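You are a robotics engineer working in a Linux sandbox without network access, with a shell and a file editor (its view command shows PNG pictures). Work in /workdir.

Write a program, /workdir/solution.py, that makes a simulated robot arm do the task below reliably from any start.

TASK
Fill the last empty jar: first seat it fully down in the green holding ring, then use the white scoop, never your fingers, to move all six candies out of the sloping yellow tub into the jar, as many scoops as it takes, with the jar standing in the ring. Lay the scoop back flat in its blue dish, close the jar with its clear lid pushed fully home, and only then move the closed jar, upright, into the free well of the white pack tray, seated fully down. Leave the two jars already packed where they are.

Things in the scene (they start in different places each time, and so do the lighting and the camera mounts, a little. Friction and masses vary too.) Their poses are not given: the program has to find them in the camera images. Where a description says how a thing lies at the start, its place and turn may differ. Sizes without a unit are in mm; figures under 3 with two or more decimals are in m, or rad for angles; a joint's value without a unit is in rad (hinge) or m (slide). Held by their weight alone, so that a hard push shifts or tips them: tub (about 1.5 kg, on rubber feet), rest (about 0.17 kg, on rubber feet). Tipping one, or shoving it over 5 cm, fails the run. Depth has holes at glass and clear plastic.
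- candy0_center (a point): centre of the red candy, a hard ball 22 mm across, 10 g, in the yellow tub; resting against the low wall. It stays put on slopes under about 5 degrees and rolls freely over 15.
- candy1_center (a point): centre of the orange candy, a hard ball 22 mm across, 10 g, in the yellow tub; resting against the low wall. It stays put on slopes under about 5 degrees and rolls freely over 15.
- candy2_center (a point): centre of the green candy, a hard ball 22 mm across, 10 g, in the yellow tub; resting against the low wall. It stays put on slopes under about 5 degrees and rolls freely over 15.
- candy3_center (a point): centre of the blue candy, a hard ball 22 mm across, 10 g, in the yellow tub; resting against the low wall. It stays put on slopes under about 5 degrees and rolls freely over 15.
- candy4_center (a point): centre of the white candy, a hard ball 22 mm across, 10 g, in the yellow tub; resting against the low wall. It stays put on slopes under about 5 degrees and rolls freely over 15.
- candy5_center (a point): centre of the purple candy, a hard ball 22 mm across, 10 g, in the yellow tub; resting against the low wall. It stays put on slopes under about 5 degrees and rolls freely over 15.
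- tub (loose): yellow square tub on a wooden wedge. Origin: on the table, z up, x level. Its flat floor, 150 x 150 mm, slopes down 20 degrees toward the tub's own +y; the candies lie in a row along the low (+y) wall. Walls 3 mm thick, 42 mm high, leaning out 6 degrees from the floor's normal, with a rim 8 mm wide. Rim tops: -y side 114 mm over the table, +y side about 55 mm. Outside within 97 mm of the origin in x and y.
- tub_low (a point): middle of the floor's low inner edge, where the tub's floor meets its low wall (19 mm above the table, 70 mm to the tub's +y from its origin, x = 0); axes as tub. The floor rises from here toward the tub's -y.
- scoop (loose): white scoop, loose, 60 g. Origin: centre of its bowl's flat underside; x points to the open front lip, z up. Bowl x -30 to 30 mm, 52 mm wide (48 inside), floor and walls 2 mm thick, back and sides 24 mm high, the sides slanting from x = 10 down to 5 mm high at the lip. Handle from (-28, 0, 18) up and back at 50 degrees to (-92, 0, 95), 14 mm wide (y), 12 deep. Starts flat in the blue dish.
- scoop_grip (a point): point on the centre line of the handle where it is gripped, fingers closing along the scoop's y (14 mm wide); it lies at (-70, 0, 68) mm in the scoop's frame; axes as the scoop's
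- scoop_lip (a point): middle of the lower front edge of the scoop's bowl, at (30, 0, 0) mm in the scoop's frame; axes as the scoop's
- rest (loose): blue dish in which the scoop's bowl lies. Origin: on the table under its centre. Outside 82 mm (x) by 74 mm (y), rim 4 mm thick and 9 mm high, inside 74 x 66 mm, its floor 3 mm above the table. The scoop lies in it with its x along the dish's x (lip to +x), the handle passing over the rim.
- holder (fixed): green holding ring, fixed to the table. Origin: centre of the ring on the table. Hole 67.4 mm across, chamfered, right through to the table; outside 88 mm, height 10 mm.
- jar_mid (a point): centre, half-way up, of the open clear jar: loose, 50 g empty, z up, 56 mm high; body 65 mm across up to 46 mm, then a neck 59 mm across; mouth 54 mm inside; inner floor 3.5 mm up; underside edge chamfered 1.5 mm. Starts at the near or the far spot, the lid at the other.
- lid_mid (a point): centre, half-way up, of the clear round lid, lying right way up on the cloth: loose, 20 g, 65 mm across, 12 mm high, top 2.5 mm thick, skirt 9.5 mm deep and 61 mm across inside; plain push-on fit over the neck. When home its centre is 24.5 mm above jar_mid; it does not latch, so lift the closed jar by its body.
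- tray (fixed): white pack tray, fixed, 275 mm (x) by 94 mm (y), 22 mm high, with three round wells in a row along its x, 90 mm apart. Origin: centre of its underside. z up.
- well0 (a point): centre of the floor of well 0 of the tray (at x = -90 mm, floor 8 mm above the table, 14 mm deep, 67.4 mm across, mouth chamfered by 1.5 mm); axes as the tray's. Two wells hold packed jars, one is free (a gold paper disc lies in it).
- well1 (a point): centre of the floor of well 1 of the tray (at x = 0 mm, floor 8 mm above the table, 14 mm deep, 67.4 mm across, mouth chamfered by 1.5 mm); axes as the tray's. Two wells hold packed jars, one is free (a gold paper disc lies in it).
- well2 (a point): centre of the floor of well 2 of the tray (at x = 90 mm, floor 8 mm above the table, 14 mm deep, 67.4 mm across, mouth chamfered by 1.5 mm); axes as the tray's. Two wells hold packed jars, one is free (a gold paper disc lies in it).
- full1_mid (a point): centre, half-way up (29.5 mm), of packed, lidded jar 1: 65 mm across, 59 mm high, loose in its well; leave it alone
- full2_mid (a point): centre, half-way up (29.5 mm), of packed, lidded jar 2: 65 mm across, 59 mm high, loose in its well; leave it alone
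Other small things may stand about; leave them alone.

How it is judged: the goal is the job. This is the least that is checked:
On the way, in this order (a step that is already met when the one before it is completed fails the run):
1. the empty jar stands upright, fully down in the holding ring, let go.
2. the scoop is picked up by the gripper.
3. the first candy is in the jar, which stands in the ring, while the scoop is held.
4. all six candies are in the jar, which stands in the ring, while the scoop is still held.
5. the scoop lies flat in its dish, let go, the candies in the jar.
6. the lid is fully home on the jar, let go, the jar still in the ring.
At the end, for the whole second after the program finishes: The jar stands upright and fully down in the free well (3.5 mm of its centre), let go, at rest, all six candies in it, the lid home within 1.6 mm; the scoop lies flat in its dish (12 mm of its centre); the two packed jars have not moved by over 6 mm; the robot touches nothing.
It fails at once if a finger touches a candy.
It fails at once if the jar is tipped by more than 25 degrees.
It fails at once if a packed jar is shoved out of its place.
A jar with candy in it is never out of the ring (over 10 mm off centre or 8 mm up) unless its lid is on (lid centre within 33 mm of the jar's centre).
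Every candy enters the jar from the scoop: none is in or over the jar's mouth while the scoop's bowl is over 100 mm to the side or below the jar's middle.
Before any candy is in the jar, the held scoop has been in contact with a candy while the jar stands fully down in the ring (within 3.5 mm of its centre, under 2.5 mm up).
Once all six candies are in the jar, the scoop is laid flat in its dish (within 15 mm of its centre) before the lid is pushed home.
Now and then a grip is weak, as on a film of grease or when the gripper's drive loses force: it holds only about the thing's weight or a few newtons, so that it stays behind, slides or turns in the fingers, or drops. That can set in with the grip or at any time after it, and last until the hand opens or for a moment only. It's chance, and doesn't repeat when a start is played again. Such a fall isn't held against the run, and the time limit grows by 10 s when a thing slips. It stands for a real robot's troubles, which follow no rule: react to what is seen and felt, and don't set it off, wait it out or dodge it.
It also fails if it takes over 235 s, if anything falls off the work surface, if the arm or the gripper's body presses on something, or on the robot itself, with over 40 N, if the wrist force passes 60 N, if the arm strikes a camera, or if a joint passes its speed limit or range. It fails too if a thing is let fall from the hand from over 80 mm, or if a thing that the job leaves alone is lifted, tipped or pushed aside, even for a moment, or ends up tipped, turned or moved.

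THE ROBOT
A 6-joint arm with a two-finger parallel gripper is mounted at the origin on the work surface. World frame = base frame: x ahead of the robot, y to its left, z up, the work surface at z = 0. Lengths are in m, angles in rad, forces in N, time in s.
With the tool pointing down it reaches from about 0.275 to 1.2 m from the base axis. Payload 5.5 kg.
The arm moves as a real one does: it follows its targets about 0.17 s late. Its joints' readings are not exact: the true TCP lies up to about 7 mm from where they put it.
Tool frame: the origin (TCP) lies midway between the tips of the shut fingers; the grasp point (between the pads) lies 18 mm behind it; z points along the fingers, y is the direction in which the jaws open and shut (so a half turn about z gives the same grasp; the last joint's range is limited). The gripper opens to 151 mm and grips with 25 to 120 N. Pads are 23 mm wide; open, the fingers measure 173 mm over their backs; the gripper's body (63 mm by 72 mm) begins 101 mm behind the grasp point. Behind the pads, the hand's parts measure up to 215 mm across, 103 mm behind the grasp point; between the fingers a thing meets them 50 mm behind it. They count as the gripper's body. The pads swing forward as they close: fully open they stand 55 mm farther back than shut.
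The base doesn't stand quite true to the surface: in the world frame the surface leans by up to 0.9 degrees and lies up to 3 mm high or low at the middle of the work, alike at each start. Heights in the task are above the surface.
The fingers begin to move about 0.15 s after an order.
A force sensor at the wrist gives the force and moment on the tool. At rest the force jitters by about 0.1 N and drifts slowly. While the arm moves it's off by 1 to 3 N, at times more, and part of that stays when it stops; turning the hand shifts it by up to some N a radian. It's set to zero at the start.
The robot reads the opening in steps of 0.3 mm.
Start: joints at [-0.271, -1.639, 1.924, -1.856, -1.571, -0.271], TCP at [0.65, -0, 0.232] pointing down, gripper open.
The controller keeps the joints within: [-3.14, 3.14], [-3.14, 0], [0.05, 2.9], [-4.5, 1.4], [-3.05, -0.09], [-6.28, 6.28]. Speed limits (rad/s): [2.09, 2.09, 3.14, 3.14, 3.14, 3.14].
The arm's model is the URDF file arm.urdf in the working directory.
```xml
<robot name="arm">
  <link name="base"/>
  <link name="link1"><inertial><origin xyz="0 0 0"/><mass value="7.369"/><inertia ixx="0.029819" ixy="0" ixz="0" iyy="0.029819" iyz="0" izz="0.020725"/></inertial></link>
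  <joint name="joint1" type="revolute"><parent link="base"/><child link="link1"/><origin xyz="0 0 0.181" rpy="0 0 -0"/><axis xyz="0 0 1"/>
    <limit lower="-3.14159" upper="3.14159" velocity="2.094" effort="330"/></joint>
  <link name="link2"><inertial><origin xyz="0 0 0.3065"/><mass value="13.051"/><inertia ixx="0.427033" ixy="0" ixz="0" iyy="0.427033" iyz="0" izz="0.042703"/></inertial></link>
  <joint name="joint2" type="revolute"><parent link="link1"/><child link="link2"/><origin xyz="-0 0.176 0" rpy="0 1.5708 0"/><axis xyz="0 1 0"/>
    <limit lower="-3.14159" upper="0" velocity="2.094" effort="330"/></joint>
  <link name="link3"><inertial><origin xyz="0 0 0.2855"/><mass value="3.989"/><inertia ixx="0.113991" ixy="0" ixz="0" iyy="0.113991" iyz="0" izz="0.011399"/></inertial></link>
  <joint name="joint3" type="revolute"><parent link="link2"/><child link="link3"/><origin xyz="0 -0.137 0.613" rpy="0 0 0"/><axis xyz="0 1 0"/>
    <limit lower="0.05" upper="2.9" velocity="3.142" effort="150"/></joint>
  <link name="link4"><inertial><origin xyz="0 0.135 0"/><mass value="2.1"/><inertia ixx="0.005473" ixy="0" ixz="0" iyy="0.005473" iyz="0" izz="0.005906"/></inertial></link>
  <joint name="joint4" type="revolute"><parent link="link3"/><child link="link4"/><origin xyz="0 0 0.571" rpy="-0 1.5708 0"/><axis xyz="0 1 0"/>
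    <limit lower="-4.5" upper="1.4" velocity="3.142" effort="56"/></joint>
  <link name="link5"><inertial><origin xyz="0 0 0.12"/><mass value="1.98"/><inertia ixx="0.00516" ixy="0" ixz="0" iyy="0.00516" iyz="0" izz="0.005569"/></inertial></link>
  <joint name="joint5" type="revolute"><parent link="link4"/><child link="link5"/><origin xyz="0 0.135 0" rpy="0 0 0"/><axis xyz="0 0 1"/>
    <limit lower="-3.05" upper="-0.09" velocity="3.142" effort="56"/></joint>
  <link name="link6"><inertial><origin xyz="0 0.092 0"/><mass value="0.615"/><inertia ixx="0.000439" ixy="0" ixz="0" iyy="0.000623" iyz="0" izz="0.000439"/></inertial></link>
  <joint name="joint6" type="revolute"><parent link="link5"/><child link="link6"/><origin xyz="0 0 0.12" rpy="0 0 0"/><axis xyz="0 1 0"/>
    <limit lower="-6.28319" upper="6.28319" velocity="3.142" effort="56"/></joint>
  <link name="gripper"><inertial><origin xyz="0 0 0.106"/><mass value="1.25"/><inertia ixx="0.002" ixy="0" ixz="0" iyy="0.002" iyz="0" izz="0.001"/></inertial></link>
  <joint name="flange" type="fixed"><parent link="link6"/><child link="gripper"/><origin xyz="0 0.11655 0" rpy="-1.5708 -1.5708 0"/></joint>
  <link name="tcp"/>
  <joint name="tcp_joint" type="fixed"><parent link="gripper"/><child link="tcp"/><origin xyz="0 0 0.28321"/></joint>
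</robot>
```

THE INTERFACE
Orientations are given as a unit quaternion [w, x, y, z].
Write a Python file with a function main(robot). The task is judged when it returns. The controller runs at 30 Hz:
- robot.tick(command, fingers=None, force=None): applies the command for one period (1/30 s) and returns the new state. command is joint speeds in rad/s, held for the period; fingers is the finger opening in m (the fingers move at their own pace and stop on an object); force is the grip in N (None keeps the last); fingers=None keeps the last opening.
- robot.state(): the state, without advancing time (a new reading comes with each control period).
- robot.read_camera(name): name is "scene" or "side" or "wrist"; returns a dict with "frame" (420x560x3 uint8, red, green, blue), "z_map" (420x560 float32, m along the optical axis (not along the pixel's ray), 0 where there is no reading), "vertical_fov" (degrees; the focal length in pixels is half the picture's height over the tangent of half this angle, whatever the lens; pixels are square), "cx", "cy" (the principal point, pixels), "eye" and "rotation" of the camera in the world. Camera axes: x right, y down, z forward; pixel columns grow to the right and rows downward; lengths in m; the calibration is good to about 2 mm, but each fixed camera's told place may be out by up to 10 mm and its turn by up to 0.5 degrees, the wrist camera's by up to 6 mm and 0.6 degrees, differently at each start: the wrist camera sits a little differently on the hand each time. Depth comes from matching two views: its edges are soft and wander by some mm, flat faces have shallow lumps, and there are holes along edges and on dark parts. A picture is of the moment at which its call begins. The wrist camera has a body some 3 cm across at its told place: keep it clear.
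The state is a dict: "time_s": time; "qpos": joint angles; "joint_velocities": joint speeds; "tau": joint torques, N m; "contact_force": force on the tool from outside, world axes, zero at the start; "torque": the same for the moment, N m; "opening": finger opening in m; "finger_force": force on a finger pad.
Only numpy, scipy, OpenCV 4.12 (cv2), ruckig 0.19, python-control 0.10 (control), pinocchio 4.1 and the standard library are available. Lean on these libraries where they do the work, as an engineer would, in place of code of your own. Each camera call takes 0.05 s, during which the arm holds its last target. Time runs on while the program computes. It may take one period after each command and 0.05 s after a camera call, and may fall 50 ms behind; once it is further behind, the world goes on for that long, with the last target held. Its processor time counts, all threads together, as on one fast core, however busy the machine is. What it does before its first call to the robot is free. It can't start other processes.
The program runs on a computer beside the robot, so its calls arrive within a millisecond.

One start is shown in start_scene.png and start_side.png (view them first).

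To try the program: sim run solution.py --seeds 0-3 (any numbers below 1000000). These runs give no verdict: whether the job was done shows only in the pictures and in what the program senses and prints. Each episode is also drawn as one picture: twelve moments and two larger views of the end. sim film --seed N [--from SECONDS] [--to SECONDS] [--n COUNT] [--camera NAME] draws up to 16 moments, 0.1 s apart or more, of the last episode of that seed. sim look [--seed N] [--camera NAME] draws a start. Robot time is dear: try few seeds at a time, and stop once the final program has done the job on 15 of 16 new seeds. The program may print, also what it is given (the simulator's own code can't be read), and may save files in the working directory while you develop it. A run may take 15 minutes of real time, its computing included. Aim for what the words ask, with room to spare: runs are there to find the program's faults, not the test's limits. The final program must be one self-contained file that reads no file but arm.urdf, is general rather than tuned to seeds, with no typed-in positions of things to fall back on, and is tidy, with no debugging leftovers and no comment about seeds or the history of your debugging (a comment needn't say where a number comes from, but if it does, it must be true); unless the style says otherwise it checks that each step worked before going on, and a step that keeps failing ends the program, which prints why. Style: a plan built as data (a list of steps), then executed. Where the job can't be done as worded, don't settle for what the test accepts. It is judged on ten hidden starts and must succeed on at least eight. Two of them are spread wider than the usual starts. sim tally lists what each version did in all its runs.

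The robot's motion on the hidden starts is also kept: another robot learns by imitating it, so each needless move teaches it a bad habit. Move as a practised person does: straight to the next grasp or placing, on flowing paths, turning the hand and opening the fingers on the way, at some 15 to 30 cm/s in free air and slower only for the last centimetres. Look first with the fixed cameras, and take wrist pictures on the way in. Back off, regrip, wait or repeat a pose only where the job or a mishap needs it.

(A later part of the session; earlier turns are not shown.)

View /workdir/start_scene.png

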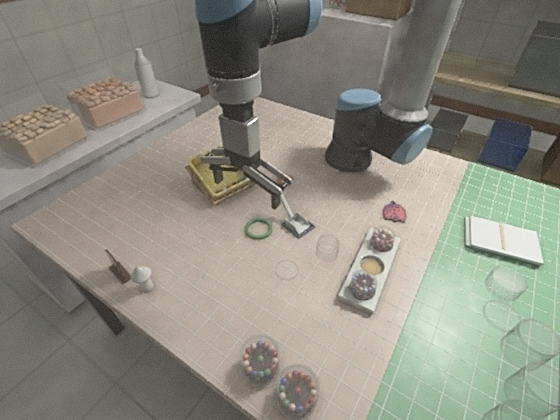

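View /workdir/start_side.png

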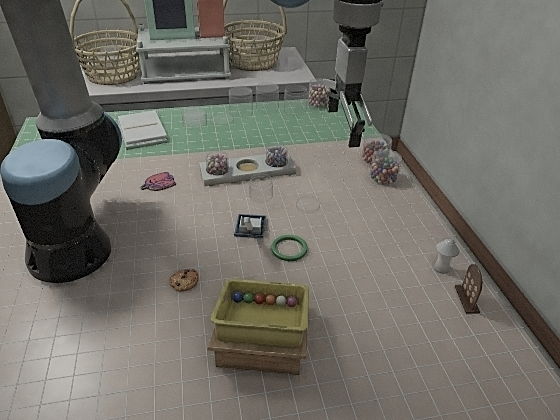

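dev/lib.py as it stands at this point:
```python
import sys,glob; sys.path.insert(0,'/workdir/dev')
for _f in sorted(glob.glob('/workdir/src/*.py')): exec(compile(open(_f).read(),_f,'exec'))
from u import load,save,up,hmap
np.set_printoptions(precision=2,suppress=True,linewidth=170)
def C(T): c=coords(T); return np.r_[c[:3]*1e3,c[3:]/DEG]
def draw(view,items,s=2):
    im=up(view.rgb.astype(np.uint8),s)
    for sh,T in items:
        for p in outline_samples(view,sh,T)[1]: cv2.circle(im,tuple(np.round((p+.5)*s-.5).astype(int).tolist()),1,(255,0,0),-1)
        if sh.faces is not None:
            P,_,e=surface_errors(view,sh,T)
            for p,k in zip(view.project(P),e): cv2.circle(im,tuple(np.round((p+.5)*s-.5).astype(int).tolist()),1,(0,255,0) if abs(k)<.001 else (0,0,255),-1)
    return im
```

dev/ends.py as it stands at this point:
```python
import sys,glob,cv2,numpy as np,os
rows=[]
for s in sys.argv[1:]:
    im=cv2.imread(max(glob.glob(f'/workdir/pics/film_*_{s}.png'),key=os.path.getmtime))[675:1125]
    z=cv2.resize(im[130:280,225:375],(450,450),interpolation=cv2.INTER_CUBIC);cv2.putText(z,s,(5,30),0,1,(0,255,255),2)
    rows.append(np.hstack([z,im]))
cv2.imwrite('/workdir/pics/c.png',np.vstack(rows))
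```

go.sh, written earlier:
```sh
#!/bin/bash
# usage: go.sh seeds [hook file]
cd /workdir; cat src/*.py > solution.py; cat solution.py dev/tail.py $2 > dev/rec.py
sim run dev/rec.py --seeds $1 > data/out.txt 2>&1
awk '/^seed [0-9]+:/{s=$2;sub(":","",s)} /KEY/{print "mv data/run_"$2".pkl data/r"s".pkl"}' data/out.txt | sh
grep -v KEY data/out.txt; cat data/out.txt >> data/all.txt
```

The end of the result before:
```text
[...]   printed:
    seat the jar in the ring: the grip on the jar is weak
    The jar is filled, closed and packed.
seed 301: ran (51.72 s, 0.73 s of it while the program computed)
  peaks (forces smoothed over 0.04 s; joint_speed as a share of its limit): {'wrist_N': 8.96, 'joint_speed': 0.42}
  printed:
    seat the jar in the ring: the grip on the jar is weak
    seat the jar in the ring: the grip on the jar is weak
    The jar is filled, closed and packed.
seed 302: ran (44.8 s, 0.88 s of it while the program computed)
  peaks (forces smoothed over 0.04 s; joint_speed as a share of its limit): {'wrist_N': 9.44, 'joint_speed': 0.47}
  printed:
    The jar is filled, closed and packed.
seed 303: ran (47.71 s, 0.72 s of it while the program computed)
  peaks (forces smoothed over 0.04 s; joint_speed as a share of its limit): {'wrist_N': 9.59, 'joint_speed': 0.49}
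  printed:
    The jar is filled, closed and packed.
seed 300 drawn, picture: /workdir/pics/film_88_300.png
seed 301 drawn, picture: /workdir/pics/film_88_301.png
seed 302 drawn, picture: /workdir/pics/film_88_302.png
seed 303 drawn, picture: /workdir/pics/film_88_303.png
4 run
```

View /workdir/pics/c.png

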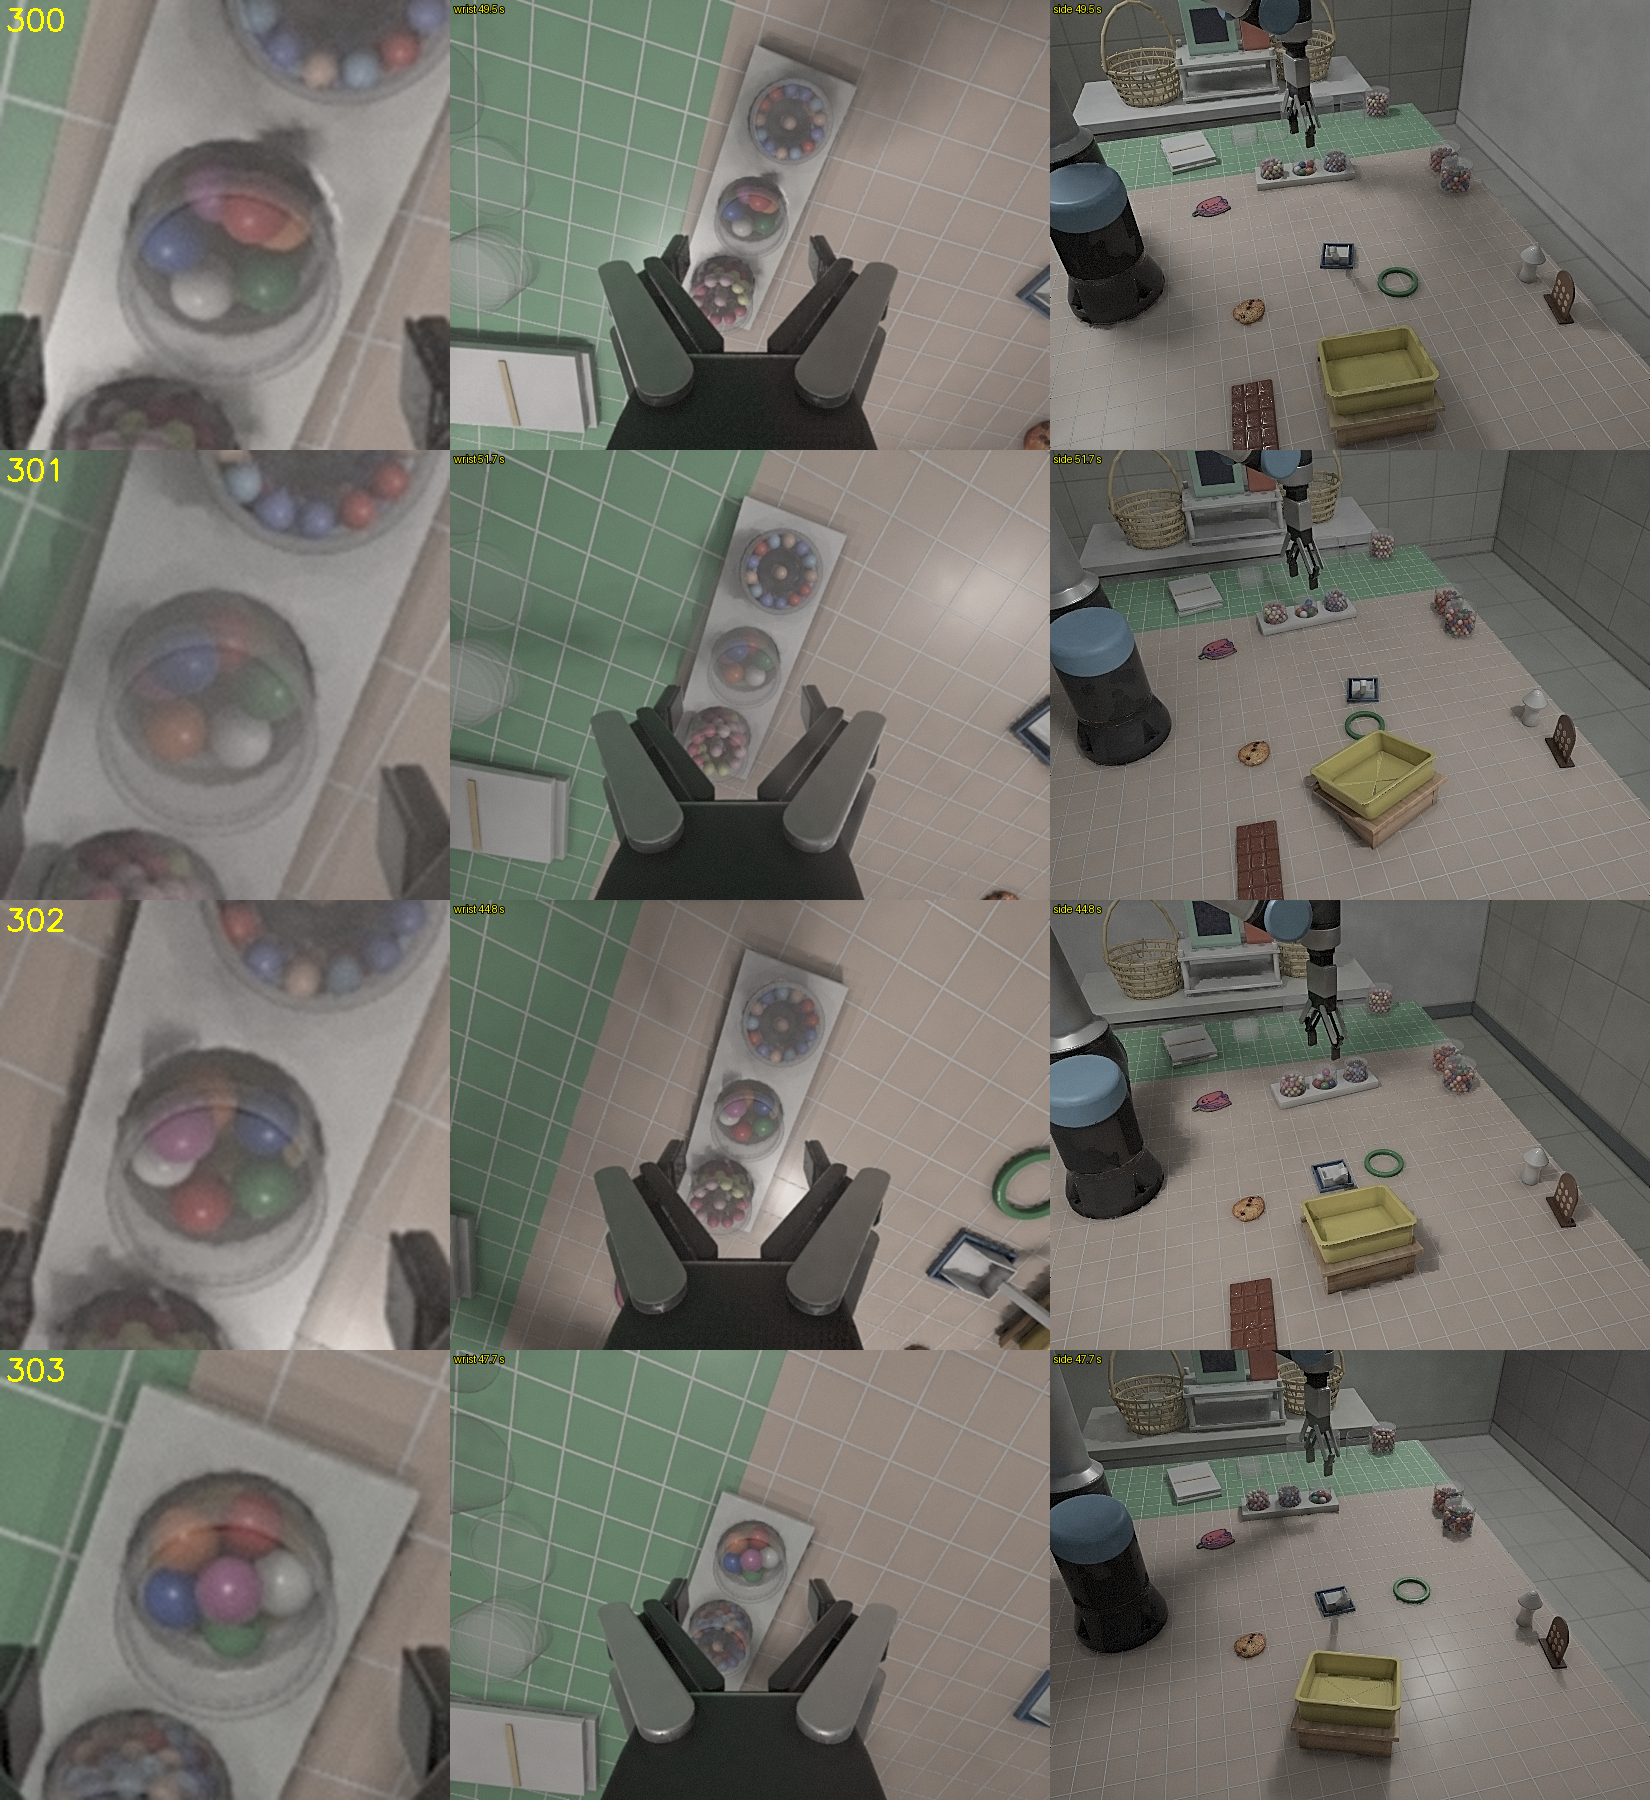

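```bash
cd /workdir; md5sum solution.py; sim film --seed 301 --from 2.6 --to 8.6 --n 16 --camera wrist; dev/go.sh 300,301; python3 - <<'E'
import sys; sys.path.insert(0,'dev')
from lib import *
for s in (300,301,200,201,202,203):
    L,P,EV=load(f'data/r{s}.pkl');f=np.array([l['finger_force'] for l in L]);t=np.array([l['time_s'] for l in L])
    for i,e in enumerate(EV):
        if e[1]=='grasp':
            a=np.searchsorted(t,e[0]);print(s,e[0],round((EV[i+1][0]-e[0])*30),f[a+7:a+28].round(0))
E
```

```text
762d8f680594a4f972d5ce2f8ef7fa07  solution.py
picture: /workdir/pics/part_0_301.png
seed 300: ran (47.47 s, 0.48 s of it while the program computed)
  peaks (forces smoothed over 0.04 s; joint_speed as a share of its limit): {'wrist_N': 8.52, 'joint_speed': 0.37}
  printed:
    The jar is filled, closed and packed.
seed 301: ran (48.6 s, 0.83 s of it while the program computed)
  peaks (forces smoothed over 0.04 s; joint_speed as a share of its limit): {'wrist_N': 8.8, 'joint_speed': 0.38}
  printed:
    scoop the candies into the jar: the grip on the scoop is weak
    The jar is filled, closed and packed.
seed 300 drawn, picture: /workdir/pics/film_90_300.png
seed 301 drawn, picture: /workdir/pics/film_90_301.png
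2 run
300 3.05 12 [ 0.  0.  0.  0. 19. 31. 31. 31. 32. 32. 32. 32. 32. 32. 32. 32. 32. 32. 32. 32. 32.]
300 9.37 14 [ 0.  0.  1. 23. 43. 63. 80. 80. 80. 80. 80. 80. 80. 80. 80. 80. 80. 80. 80. 80. 80.]
300 35.93 13 [ 0.  0.  0.  0.  7. 25. 31. 31. 31. 31. 32. 32. 32. 32. 32. 32. 32. 32. 32. 32. 32.]
300 40.33 12 [ 0.  0.  0.  0. 12. 31. 32. 32. 32. 32. 32. 32. 32. 32. 33. 33. 33. 33. 33. 33. 33.]
301 3.3 12 [ 0.  0.  0.  0.  6. 31. 33. 33. 33. 33. 32. 32. 32. 32. 32. 32. 32. 32. 32. 32. 32.]
301 10.15 14 [ 0.  0.  0.  0. 23. 44. 64. 80. 80. 80. 80. 80. 80. 80. 80. 80. 80. 80. 80. 80. 80.]
301 35.73 13 [ 0.  0.  0.  0.  1. 21. 31. 31. 31. 31. 32. 32. 32. 32. 32. 32. 32. 32. 32. 32. 32.]
301 40.77 12 [ 0.  0.  0. 15. 30. 31. 31. 31. 31. 32. 32. 32. 32. 32. 32. 33. 33. 33. 33. 33. 33.]
200 3.32 12 [ 0.  0.  0. 13. 31. 31. 31. 32. 32. 32. 32. 32. 32. 32. 32. 32. 32. 32. 32. 32. 32.]
200 9.8 14 [ 0.  0.  0.  3. 23. 43. 64. 80. 80. 80. 80. 80. 80. 80. 80. 80. 80. 80. 80. 80. 80.]
200 35.37 13 [ 0.  0.  0.  1. 21. 31. 31. 31. 31. 32. 32. 32. 32. 32. 32. 32. 32. 32. 32. 32. 32.]
200 39.97 12 [ 0.  0.  0. 13. 31. 32. 32. 32. 32. 32. 32. 32. 32. 32. 32. 32. 32. 32. 32. 32. 32.]
201 2.63 12 [ 0.  0.  0.  0. 20. 31. 31. 31. 32. 32. 32. 32. 32. 32. 32. 32. 32. 32. 32. 32. 32.]
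201 8.75 14 [ 0.  0.  0.  1. 23. 44. 64. 80. 80. 80. 80. 80. 80. 80. 80. 80. 80. 80. 80. 80. 80.]
201 34.55 13 [ 0.  0.  0.  0.  1. 21. 31. 31. 31. 31. 32. 32. 32. 32. 32. 32. 32. 32. 32. 32. 32.]
201 39.28 12 [ 0.  0.  0.  1. 20. 31. 31. 31. 32. 32. 32. 32. 32. 32. 32. 32. 32. 32. 32. 32. 32.]
202 2.82 12 [ 0.  0.  0. 20. 31. 31. 31. 32. 32. 32. 32. 32. 32. 32. 32. 32. 32. 32. 32. 32. 32.]
202 8.5 14 [ 0.  0.  0.  0. 23. 44. 64. 80. 80. 80. 80. 80. 80. 80. 80. 80. 80. 80. 80. 80. 80.]
202 35.67 13 [ 0.  0.  0.  2. 22. 31. 31. 31. 31. 32. 32. 32. 32. 32. 32. 32. 32. 32. 32. 32. 32.]
202 40.2 12 [ 0.  0.  0.  0. 14. 31. 32. 32. 32. 32. 32. 32. 32. 32. 32. 32. 32. 32. 32. 32. 32.]
203 3.02 12 [ 0.  0.  0. 13. 31. 31. 31. 32. 32. 32. 32. 32. 32. 32. 32. 32. 32. 32. 32. 32. 32.]
203 8.9 14 [ 0.  0.  0.  2. 23. 43. 64. 80. 80. 80. 80. 80. 80. 80. 80. 80. 80. 80. 80. 80. 80.]
203 38.43 13 [ 0.  0.  0.  0.  6. 25. 31. 31. 31. 31. 32. 32. 32. 32. 32. 32. 32. 32. 32. 32. 32.]
203 42.77 12 [ 0.  0.  0. 18. 31. 31. 31. 31. 32. 32. 32. 32. 32. 32. 32. 32. 32. 32. 32. 32. 32.]
```

View /workdir/pics/part_0_301.png

```bash
cd /workdir; python3 dev/sum.py 301; python3 dev/rep.py 301 10 17 | cut -c1-150; md5sum solution.py
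```

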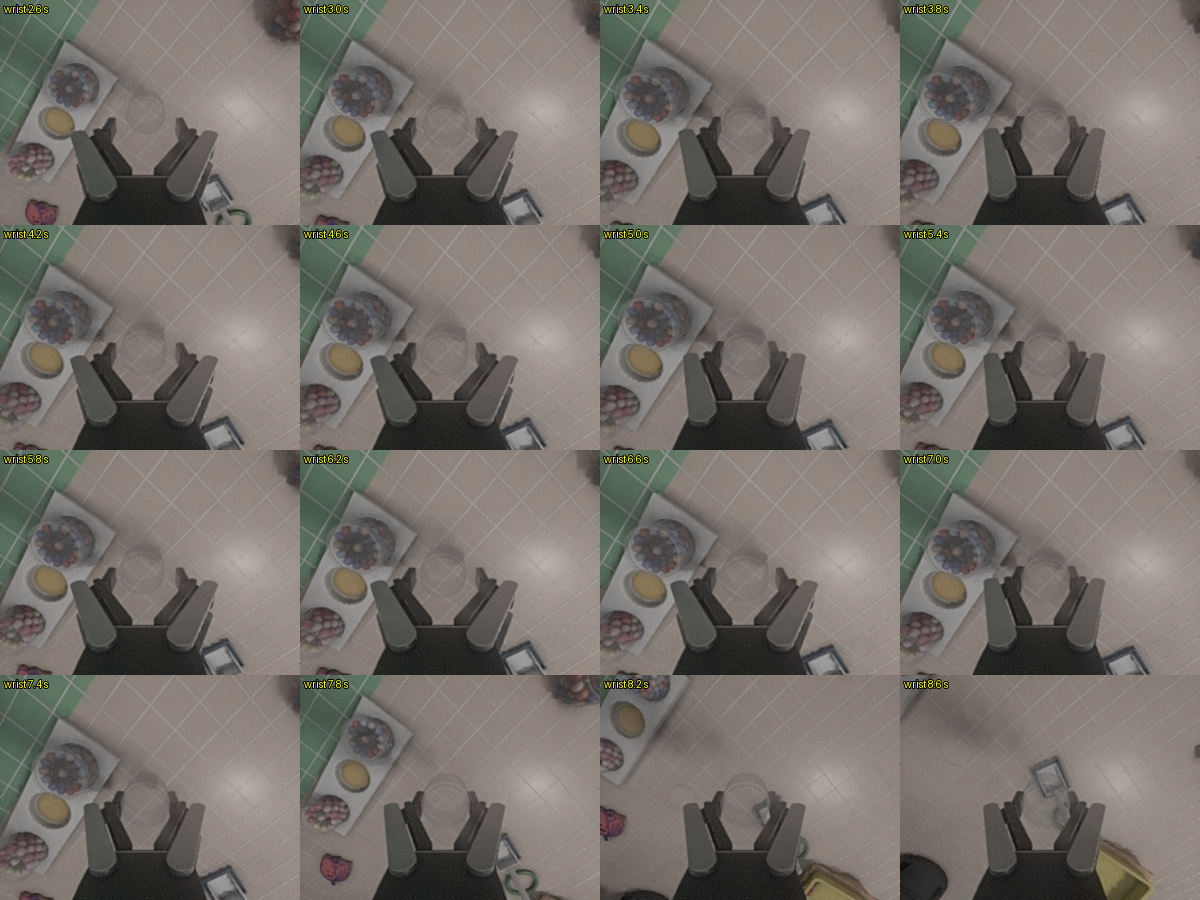

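```text
== seed 301 T 47.3 Fmax 18 at 41.1 weak [('t11.9', 'after 1.4', 'for 0.0', '5.6N')] gaps []
  press [(1.2, [0.0, 0.0, 0.4]), (0.8, [-0.0, -0.0, 0.0]), (1.2, [0.0, -0.1, 0.4]), (1.4, [-0.1, 0.0, 0.3])]
  pitch [-0.0, 7.1, 7.3, 7.0, 8.1, 7.7, 8.8, 8.6, 9.3, 0.0, 0.0] x [-0.3, 0.4, 0.4]
   JAR:[100,88] None:[94,93,92,92,82,82] JAR_BODY:[85,100] RING:[77] SCOOP:[93,84,82,74,80,75,84,76,82,85] TUB:[87,87,85] JAR_IN_RING:[95,98,98] DISH:[44] LID:[100] SEATED_JAR:[50] CLOSED_JAR:[80,84] DISC:[41]
10.15 grasp []
10.62 scoop_up []
11.85 recover ['scoop']
12.05     pic7 SCOOP [ 489.7 -236.9   99.8  105.5   25.1   -0.5] d[  3.1 -11.1  -6.6] 0.76 0.92
12.13   in_hand [61.1, 0.1, -61.9, 0.4, 7.1, 0.3]
12.13 pick ['scoop', 'dish']
12.13 scoop_up []
12.87   in_hand [60.7, 0.0, -61.8, -0.2, 7.3, 0.1]
12.87     pic8 SCOOP [ 478.  -289.6  114.4  112.3   24.3   -1.3] d[ 0.2 -0.3  0.1] 0.73 0.91
12.87     pic8 TUB [ 476.6 -311.5    0.4  114.1    0.    -0.4] d[-4.1 -5.2  0.5] 0.94 0.79
12.95 candies [[-11.1, -57.7], [-10.2, 37.2], [-10.2, 12.4], [-10.2, 58.8], [-10.9, -11.6], [-10.5, -34.6]]
15.28 pour []
16.22   in_hand [61.4, 0.2, -62.1, 0.7, 7.0, 0.3]
16.22 candies [[-16.3, 12.7], [-16.9, -9.1]]
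16.22     pic9 SCOOP [ 510.7 -186.6  108.8  115.2  -11.3   -0.9] d[-0.5  0.5 -0. ] 0.71 0.77
16.22     pic9 JAR_IN_RING [ 506.5 -124.7   -0.   114.1   -0.1   -0.3] d[-1.6 -0.6 -0. ] 0.95 0.95
gaps []
762d8f680594a4f972d5ce2f8ef7fa07  solution.py
```

```bash
cd /workdir; sim run solution.py --seeds 304-307 | tee -a data/final.txt; python3 dev/ends.py 304 305 306 307
```

View /workdir/pics/c.png

```text
seed 304: ran (44.65 s, 0.63 s of it while the program computed)
  peaks (forces smoothed over 0.04 s; joint_speed as a share of its limit): {'wrist_N': 9.65, 'joint_speed': 0.37}
  printed:
    The jar is filled, closed and packed.
seed 305: ran (3.98 s, 2.23 s of it while the program computed)
  peaks (forces smoothed over 0.04 s; joint_speed as a share of its limit): {'wrist_N': 0.03, 'joint_speed': 0.0}
  printed:
    find the things: the lid is not to be seen
    find the things: the lid is not to be seen
    find the things: the lid is not to be seen
    Stopped at 'find the things': no success in 3 tries; the last time, the lid is not to be seen
seed 306: ran (46.63 s, 0.78 s of it while the program computed)
  peaks (forces smoothed over 0.04 s; joint_speed as a share of its limit): {'wrist_N': 8.93, 'joint_speed': 0.33}
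  printed:
    The jar is filled, closed and packed.
seed 307: ran (48.54 s, 0.72 s of it while the program computed)
  peaks (forces smoothed over 0.04 s; joint_speed as a share of its limit): {'wrist_N': 9.0, 'joint_speed': 0.37}
  printed:
    The jar is filled, closed and packed.
seed 304 drawn, picture: /workdir/pics/film_94_304.png
seed 306 drawn, picture: /workdir/pics/film_94_306.png
seed 307 drawn, picture: /workdir/pics/film_94_307.png
4 run
Traceback (most recent call last):
  File "/workdir/dev/ends.py", line 4, in <module>
    im=cv2.imread(max(glob.glob(f'/workdir/pics/film_*_{s}.png'),key=os.path.getmtime))[675:1125]
                  ~~~^^^^^^^^^^^^^^^^^^^^^^^^^^^^^^^^^^^^^^^^^^^^^^^^^^^^^^^^^^^^^^^^^
ValueError: max() iterable argument is empty
```

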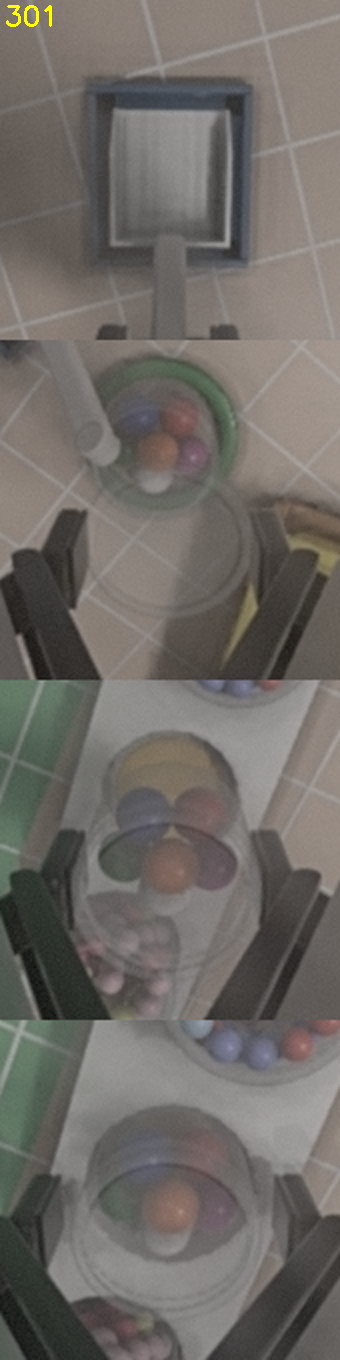

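```bash
cd /workdir; python3 dev/ends.py 304 306 307; cat dev/cap.py dev/t10.py; dev/go.sh 305 | tail -3; cat > dev/t22.py <<'E'
from lib import *
def run(P):
    class R:
        def state(s):return dict(qpos=[-0.271,-1.639,1.924,-1.856,-1.571,-0.271])
        def read_camera(s,n):return [p for p in P if p['name']==n][0]
    j=Job(R())
    try:j.survey()
    except StepFailed as e:print(e)
    return j
L,P,EV=load('data/r305.pkl');j=run(P)
for k,T in j.at.items():print(k,C(T))
V=j.look_around()
spots=distinct(T for v in V for T in v.blobs(v.glass,.006,(0.03,0.1)))
for s in spots:print(C(s)[:2],[round(match(v,LID,v.standing(s),(X,Y),.02).outline,2) for v in V])
save('b',np.vstack([np.hstack([v.rgb.astype(np.uint8) for v in V]),np.hstack([np.uint8(np.dstack([v.clear,v.glass,v.glass])*255) for v in V])]))
E
python3 dev/t22.py
```

View /workdir/pics/b.png

View /workdir/pics/c.png

```text
import pickle
def main(robot):
    d={'state':robot.state()}
    for n in ['scene','side','wrist']: d[n]=robot.read_camera(n)
    k=int(d['scene']['eye'][0]*1e6);print('KEY',k);pickle.dump(d,open('data/run_%d.pkl'%k,'wb'))
import lib
from lib import *
import matplotlib; matplotlib.use('Agg'); import matplotlib.pyplot as plt
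class R:
    def __init__(s,d):s.d=d
    def state(s):return s.d['state']
    def read_camera(s,n):return s.d[n]
S=dict(ring=RING,tub=TUB,dish=DISH,well=DISC,jar=JAR,lid=LID)
fig,ax=plt.subplots(9,4,figsize=(20,24))
for s,a in zip(range(100,136),ax.ravel()):
    j=Job(R(load(f'data/s{s}.pkl')));j.arm.keep_moving=lambda:None
    try:j.survey()
    except StepFailed as e:print(s,'FAIL',e);continue
    V=j.look_around();o=''
    for k,sh in S.items():
        M=[match(v,sh,j.at[k],(X,Y),.012) for v in V];b=max(M,key=lambda m:m.outline);o+=' %s %s/%d'%(k[:2],''.join(str(min(9,int(m.outline*10))) for m in M),apart(b.pose,j.at[k])*1e3)
    hs=sorted(handle_support(V,j.at['dish']@pose(yaw=k*np.pi/2)) for k in range(4))
    k=j.obstacles();a.plot(-k.data[:,1],k.data[:,0],'k,');a.set_aspect(1);a.set_title(s);a.set_xlim(-.55,.55);a.set_ylim(.25,.9);rs=[]
    for name,place in ('jar','ring'),('lid','jar'),('jar','well'):
        seat=j.seat(place);g=GRASPS[name];h=facing(j.at[name],heading(seat))@g.hand
        j.arm.halt(j.roomy_yaw(h,heading(h),name) if place!='well' else facing(h,last));j.held=name;j.in_hand=inv(g.hand);j.rise_first(.02);last=heading(seat)
        h=j.shy(raised(seat@g.hand,FITS[place].look_from));v=j.arc_to(raised(h,.022))
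        j.arm.plan(*v,(h,NEAR),(raised(seat@g.hand,FITS[place].depth+.009),NEAR),(seat@g.hand,SLOW));Q=np.array(list(j.arm.recent)+list(j.arm.queue)+[j.arm.queue[-1]]*11);Q=np.stack([np.convolve(c,Arm.WINDOW,'valid') for c in Q.T],1)
        k=j.obstacles('ring','tray','jar','lid');b=np.vstack([hand_bulk(.085),moved(j.in_hand,BULK[name])]);rs.append(round(1e3*min(k.query(moved(pose(*q),b))[0].min() for q in Q)))
        if place!='well':j.at[name]=seat
        j.held=None
        if name=='lid':del j.at['lid']
    print(s,o,'hs %.1f %.1f'%(hs[-1],hs[-2]),'yaw',round(heading(j.at['dish'])/DEG),round(heading(j.at['tub'])/DEG),'room',rs,'ring-dish',round(apart(j.at['ring'],j.at['dish'])*1e3))
plt.tight_layout();plt.savefig('pics/a.png',dpi=75)
    find the things: the lid is not to be seen
    Stopped at 'find the things': no success in 3 tries; the last time, the lid is not to be seen
1 run
the lid is not to be seen
ring [583.56 110.96   3.97  -0.    -0.78   0.17]
tub [ 636.19 -250.55    3.6   113.64    0.16   -0.79]
dish [563.91 -70.91   3.15  95.63  -0.1   -0.8 ]
scoop [563.91 -70.91   6.15  95.63  -0.1   -0.8 ]
well [ 508.54  261.15   11.4  -174.      0.8    -0.09]
tray [ 508.65  261.17    3.4  -174.      0.8    -0.09]
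packed1 [ 598.04  270.56   12.66 -174.      0.8    -0.09]
packed2 [ 419.04  251.74   10.15 -174.      0.8    -0.09]
jar [462.06  97.44   2.27  -0.    -0.78   0.17]
[ 109.93 -750.87] [np.float64(0.52), np.float64(0.0), np.float64(0.0)]
[ 243.18 -450.83] [np.float64(0.58), np.float64(0.06), np.float64(0.39)]
[ 254.25 -152.14] [np.float64(0.38), np.float64(0.08), np.float64(0.24)]
[443.51  89.68] [np.float64(0.63), np.float64(0.62), np.float64(0.6)]
[384.82 244.73] [np.float64(0.66), np.float64(0.56), np.float64(0.2)]
[687.14  25.  ] [np.float64(1.0), np.float64(1.0), np.float64(0.99)]
[571.55 267.23] [np.float64(0.63), np.float64(0.7), np.float64(0.58)]
[333.77 647.11] [np.float64(0.34), np.float64(0.46), np.float64(0.0)]
[ 47.02 726.45] [np.float64(0.04), np.float64(0.5), np.float64(0.0)]
[ 93.55 549.6 ] [np.float64(0.19), np.float64(0.48), np.float64(0.05)]
[612.58 329.77] [np.float64(0.13), np.float64(0.7), np.float64(0.09)]
[425.24 308.86] [np.float64(0.09), np.float64(0.67), np.float64(0.39)]
[465.65 127.13] [np.float64(0.26), np.float64(0.63), np.float64(0.16)]
[844.63 225.04] [np.float64(0.15), np.float64(0.41), np.float64(0.04)]
[585.75 296.73] [np.float64(0.14), np.float64(0.69), np.float64(0.59)]
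```

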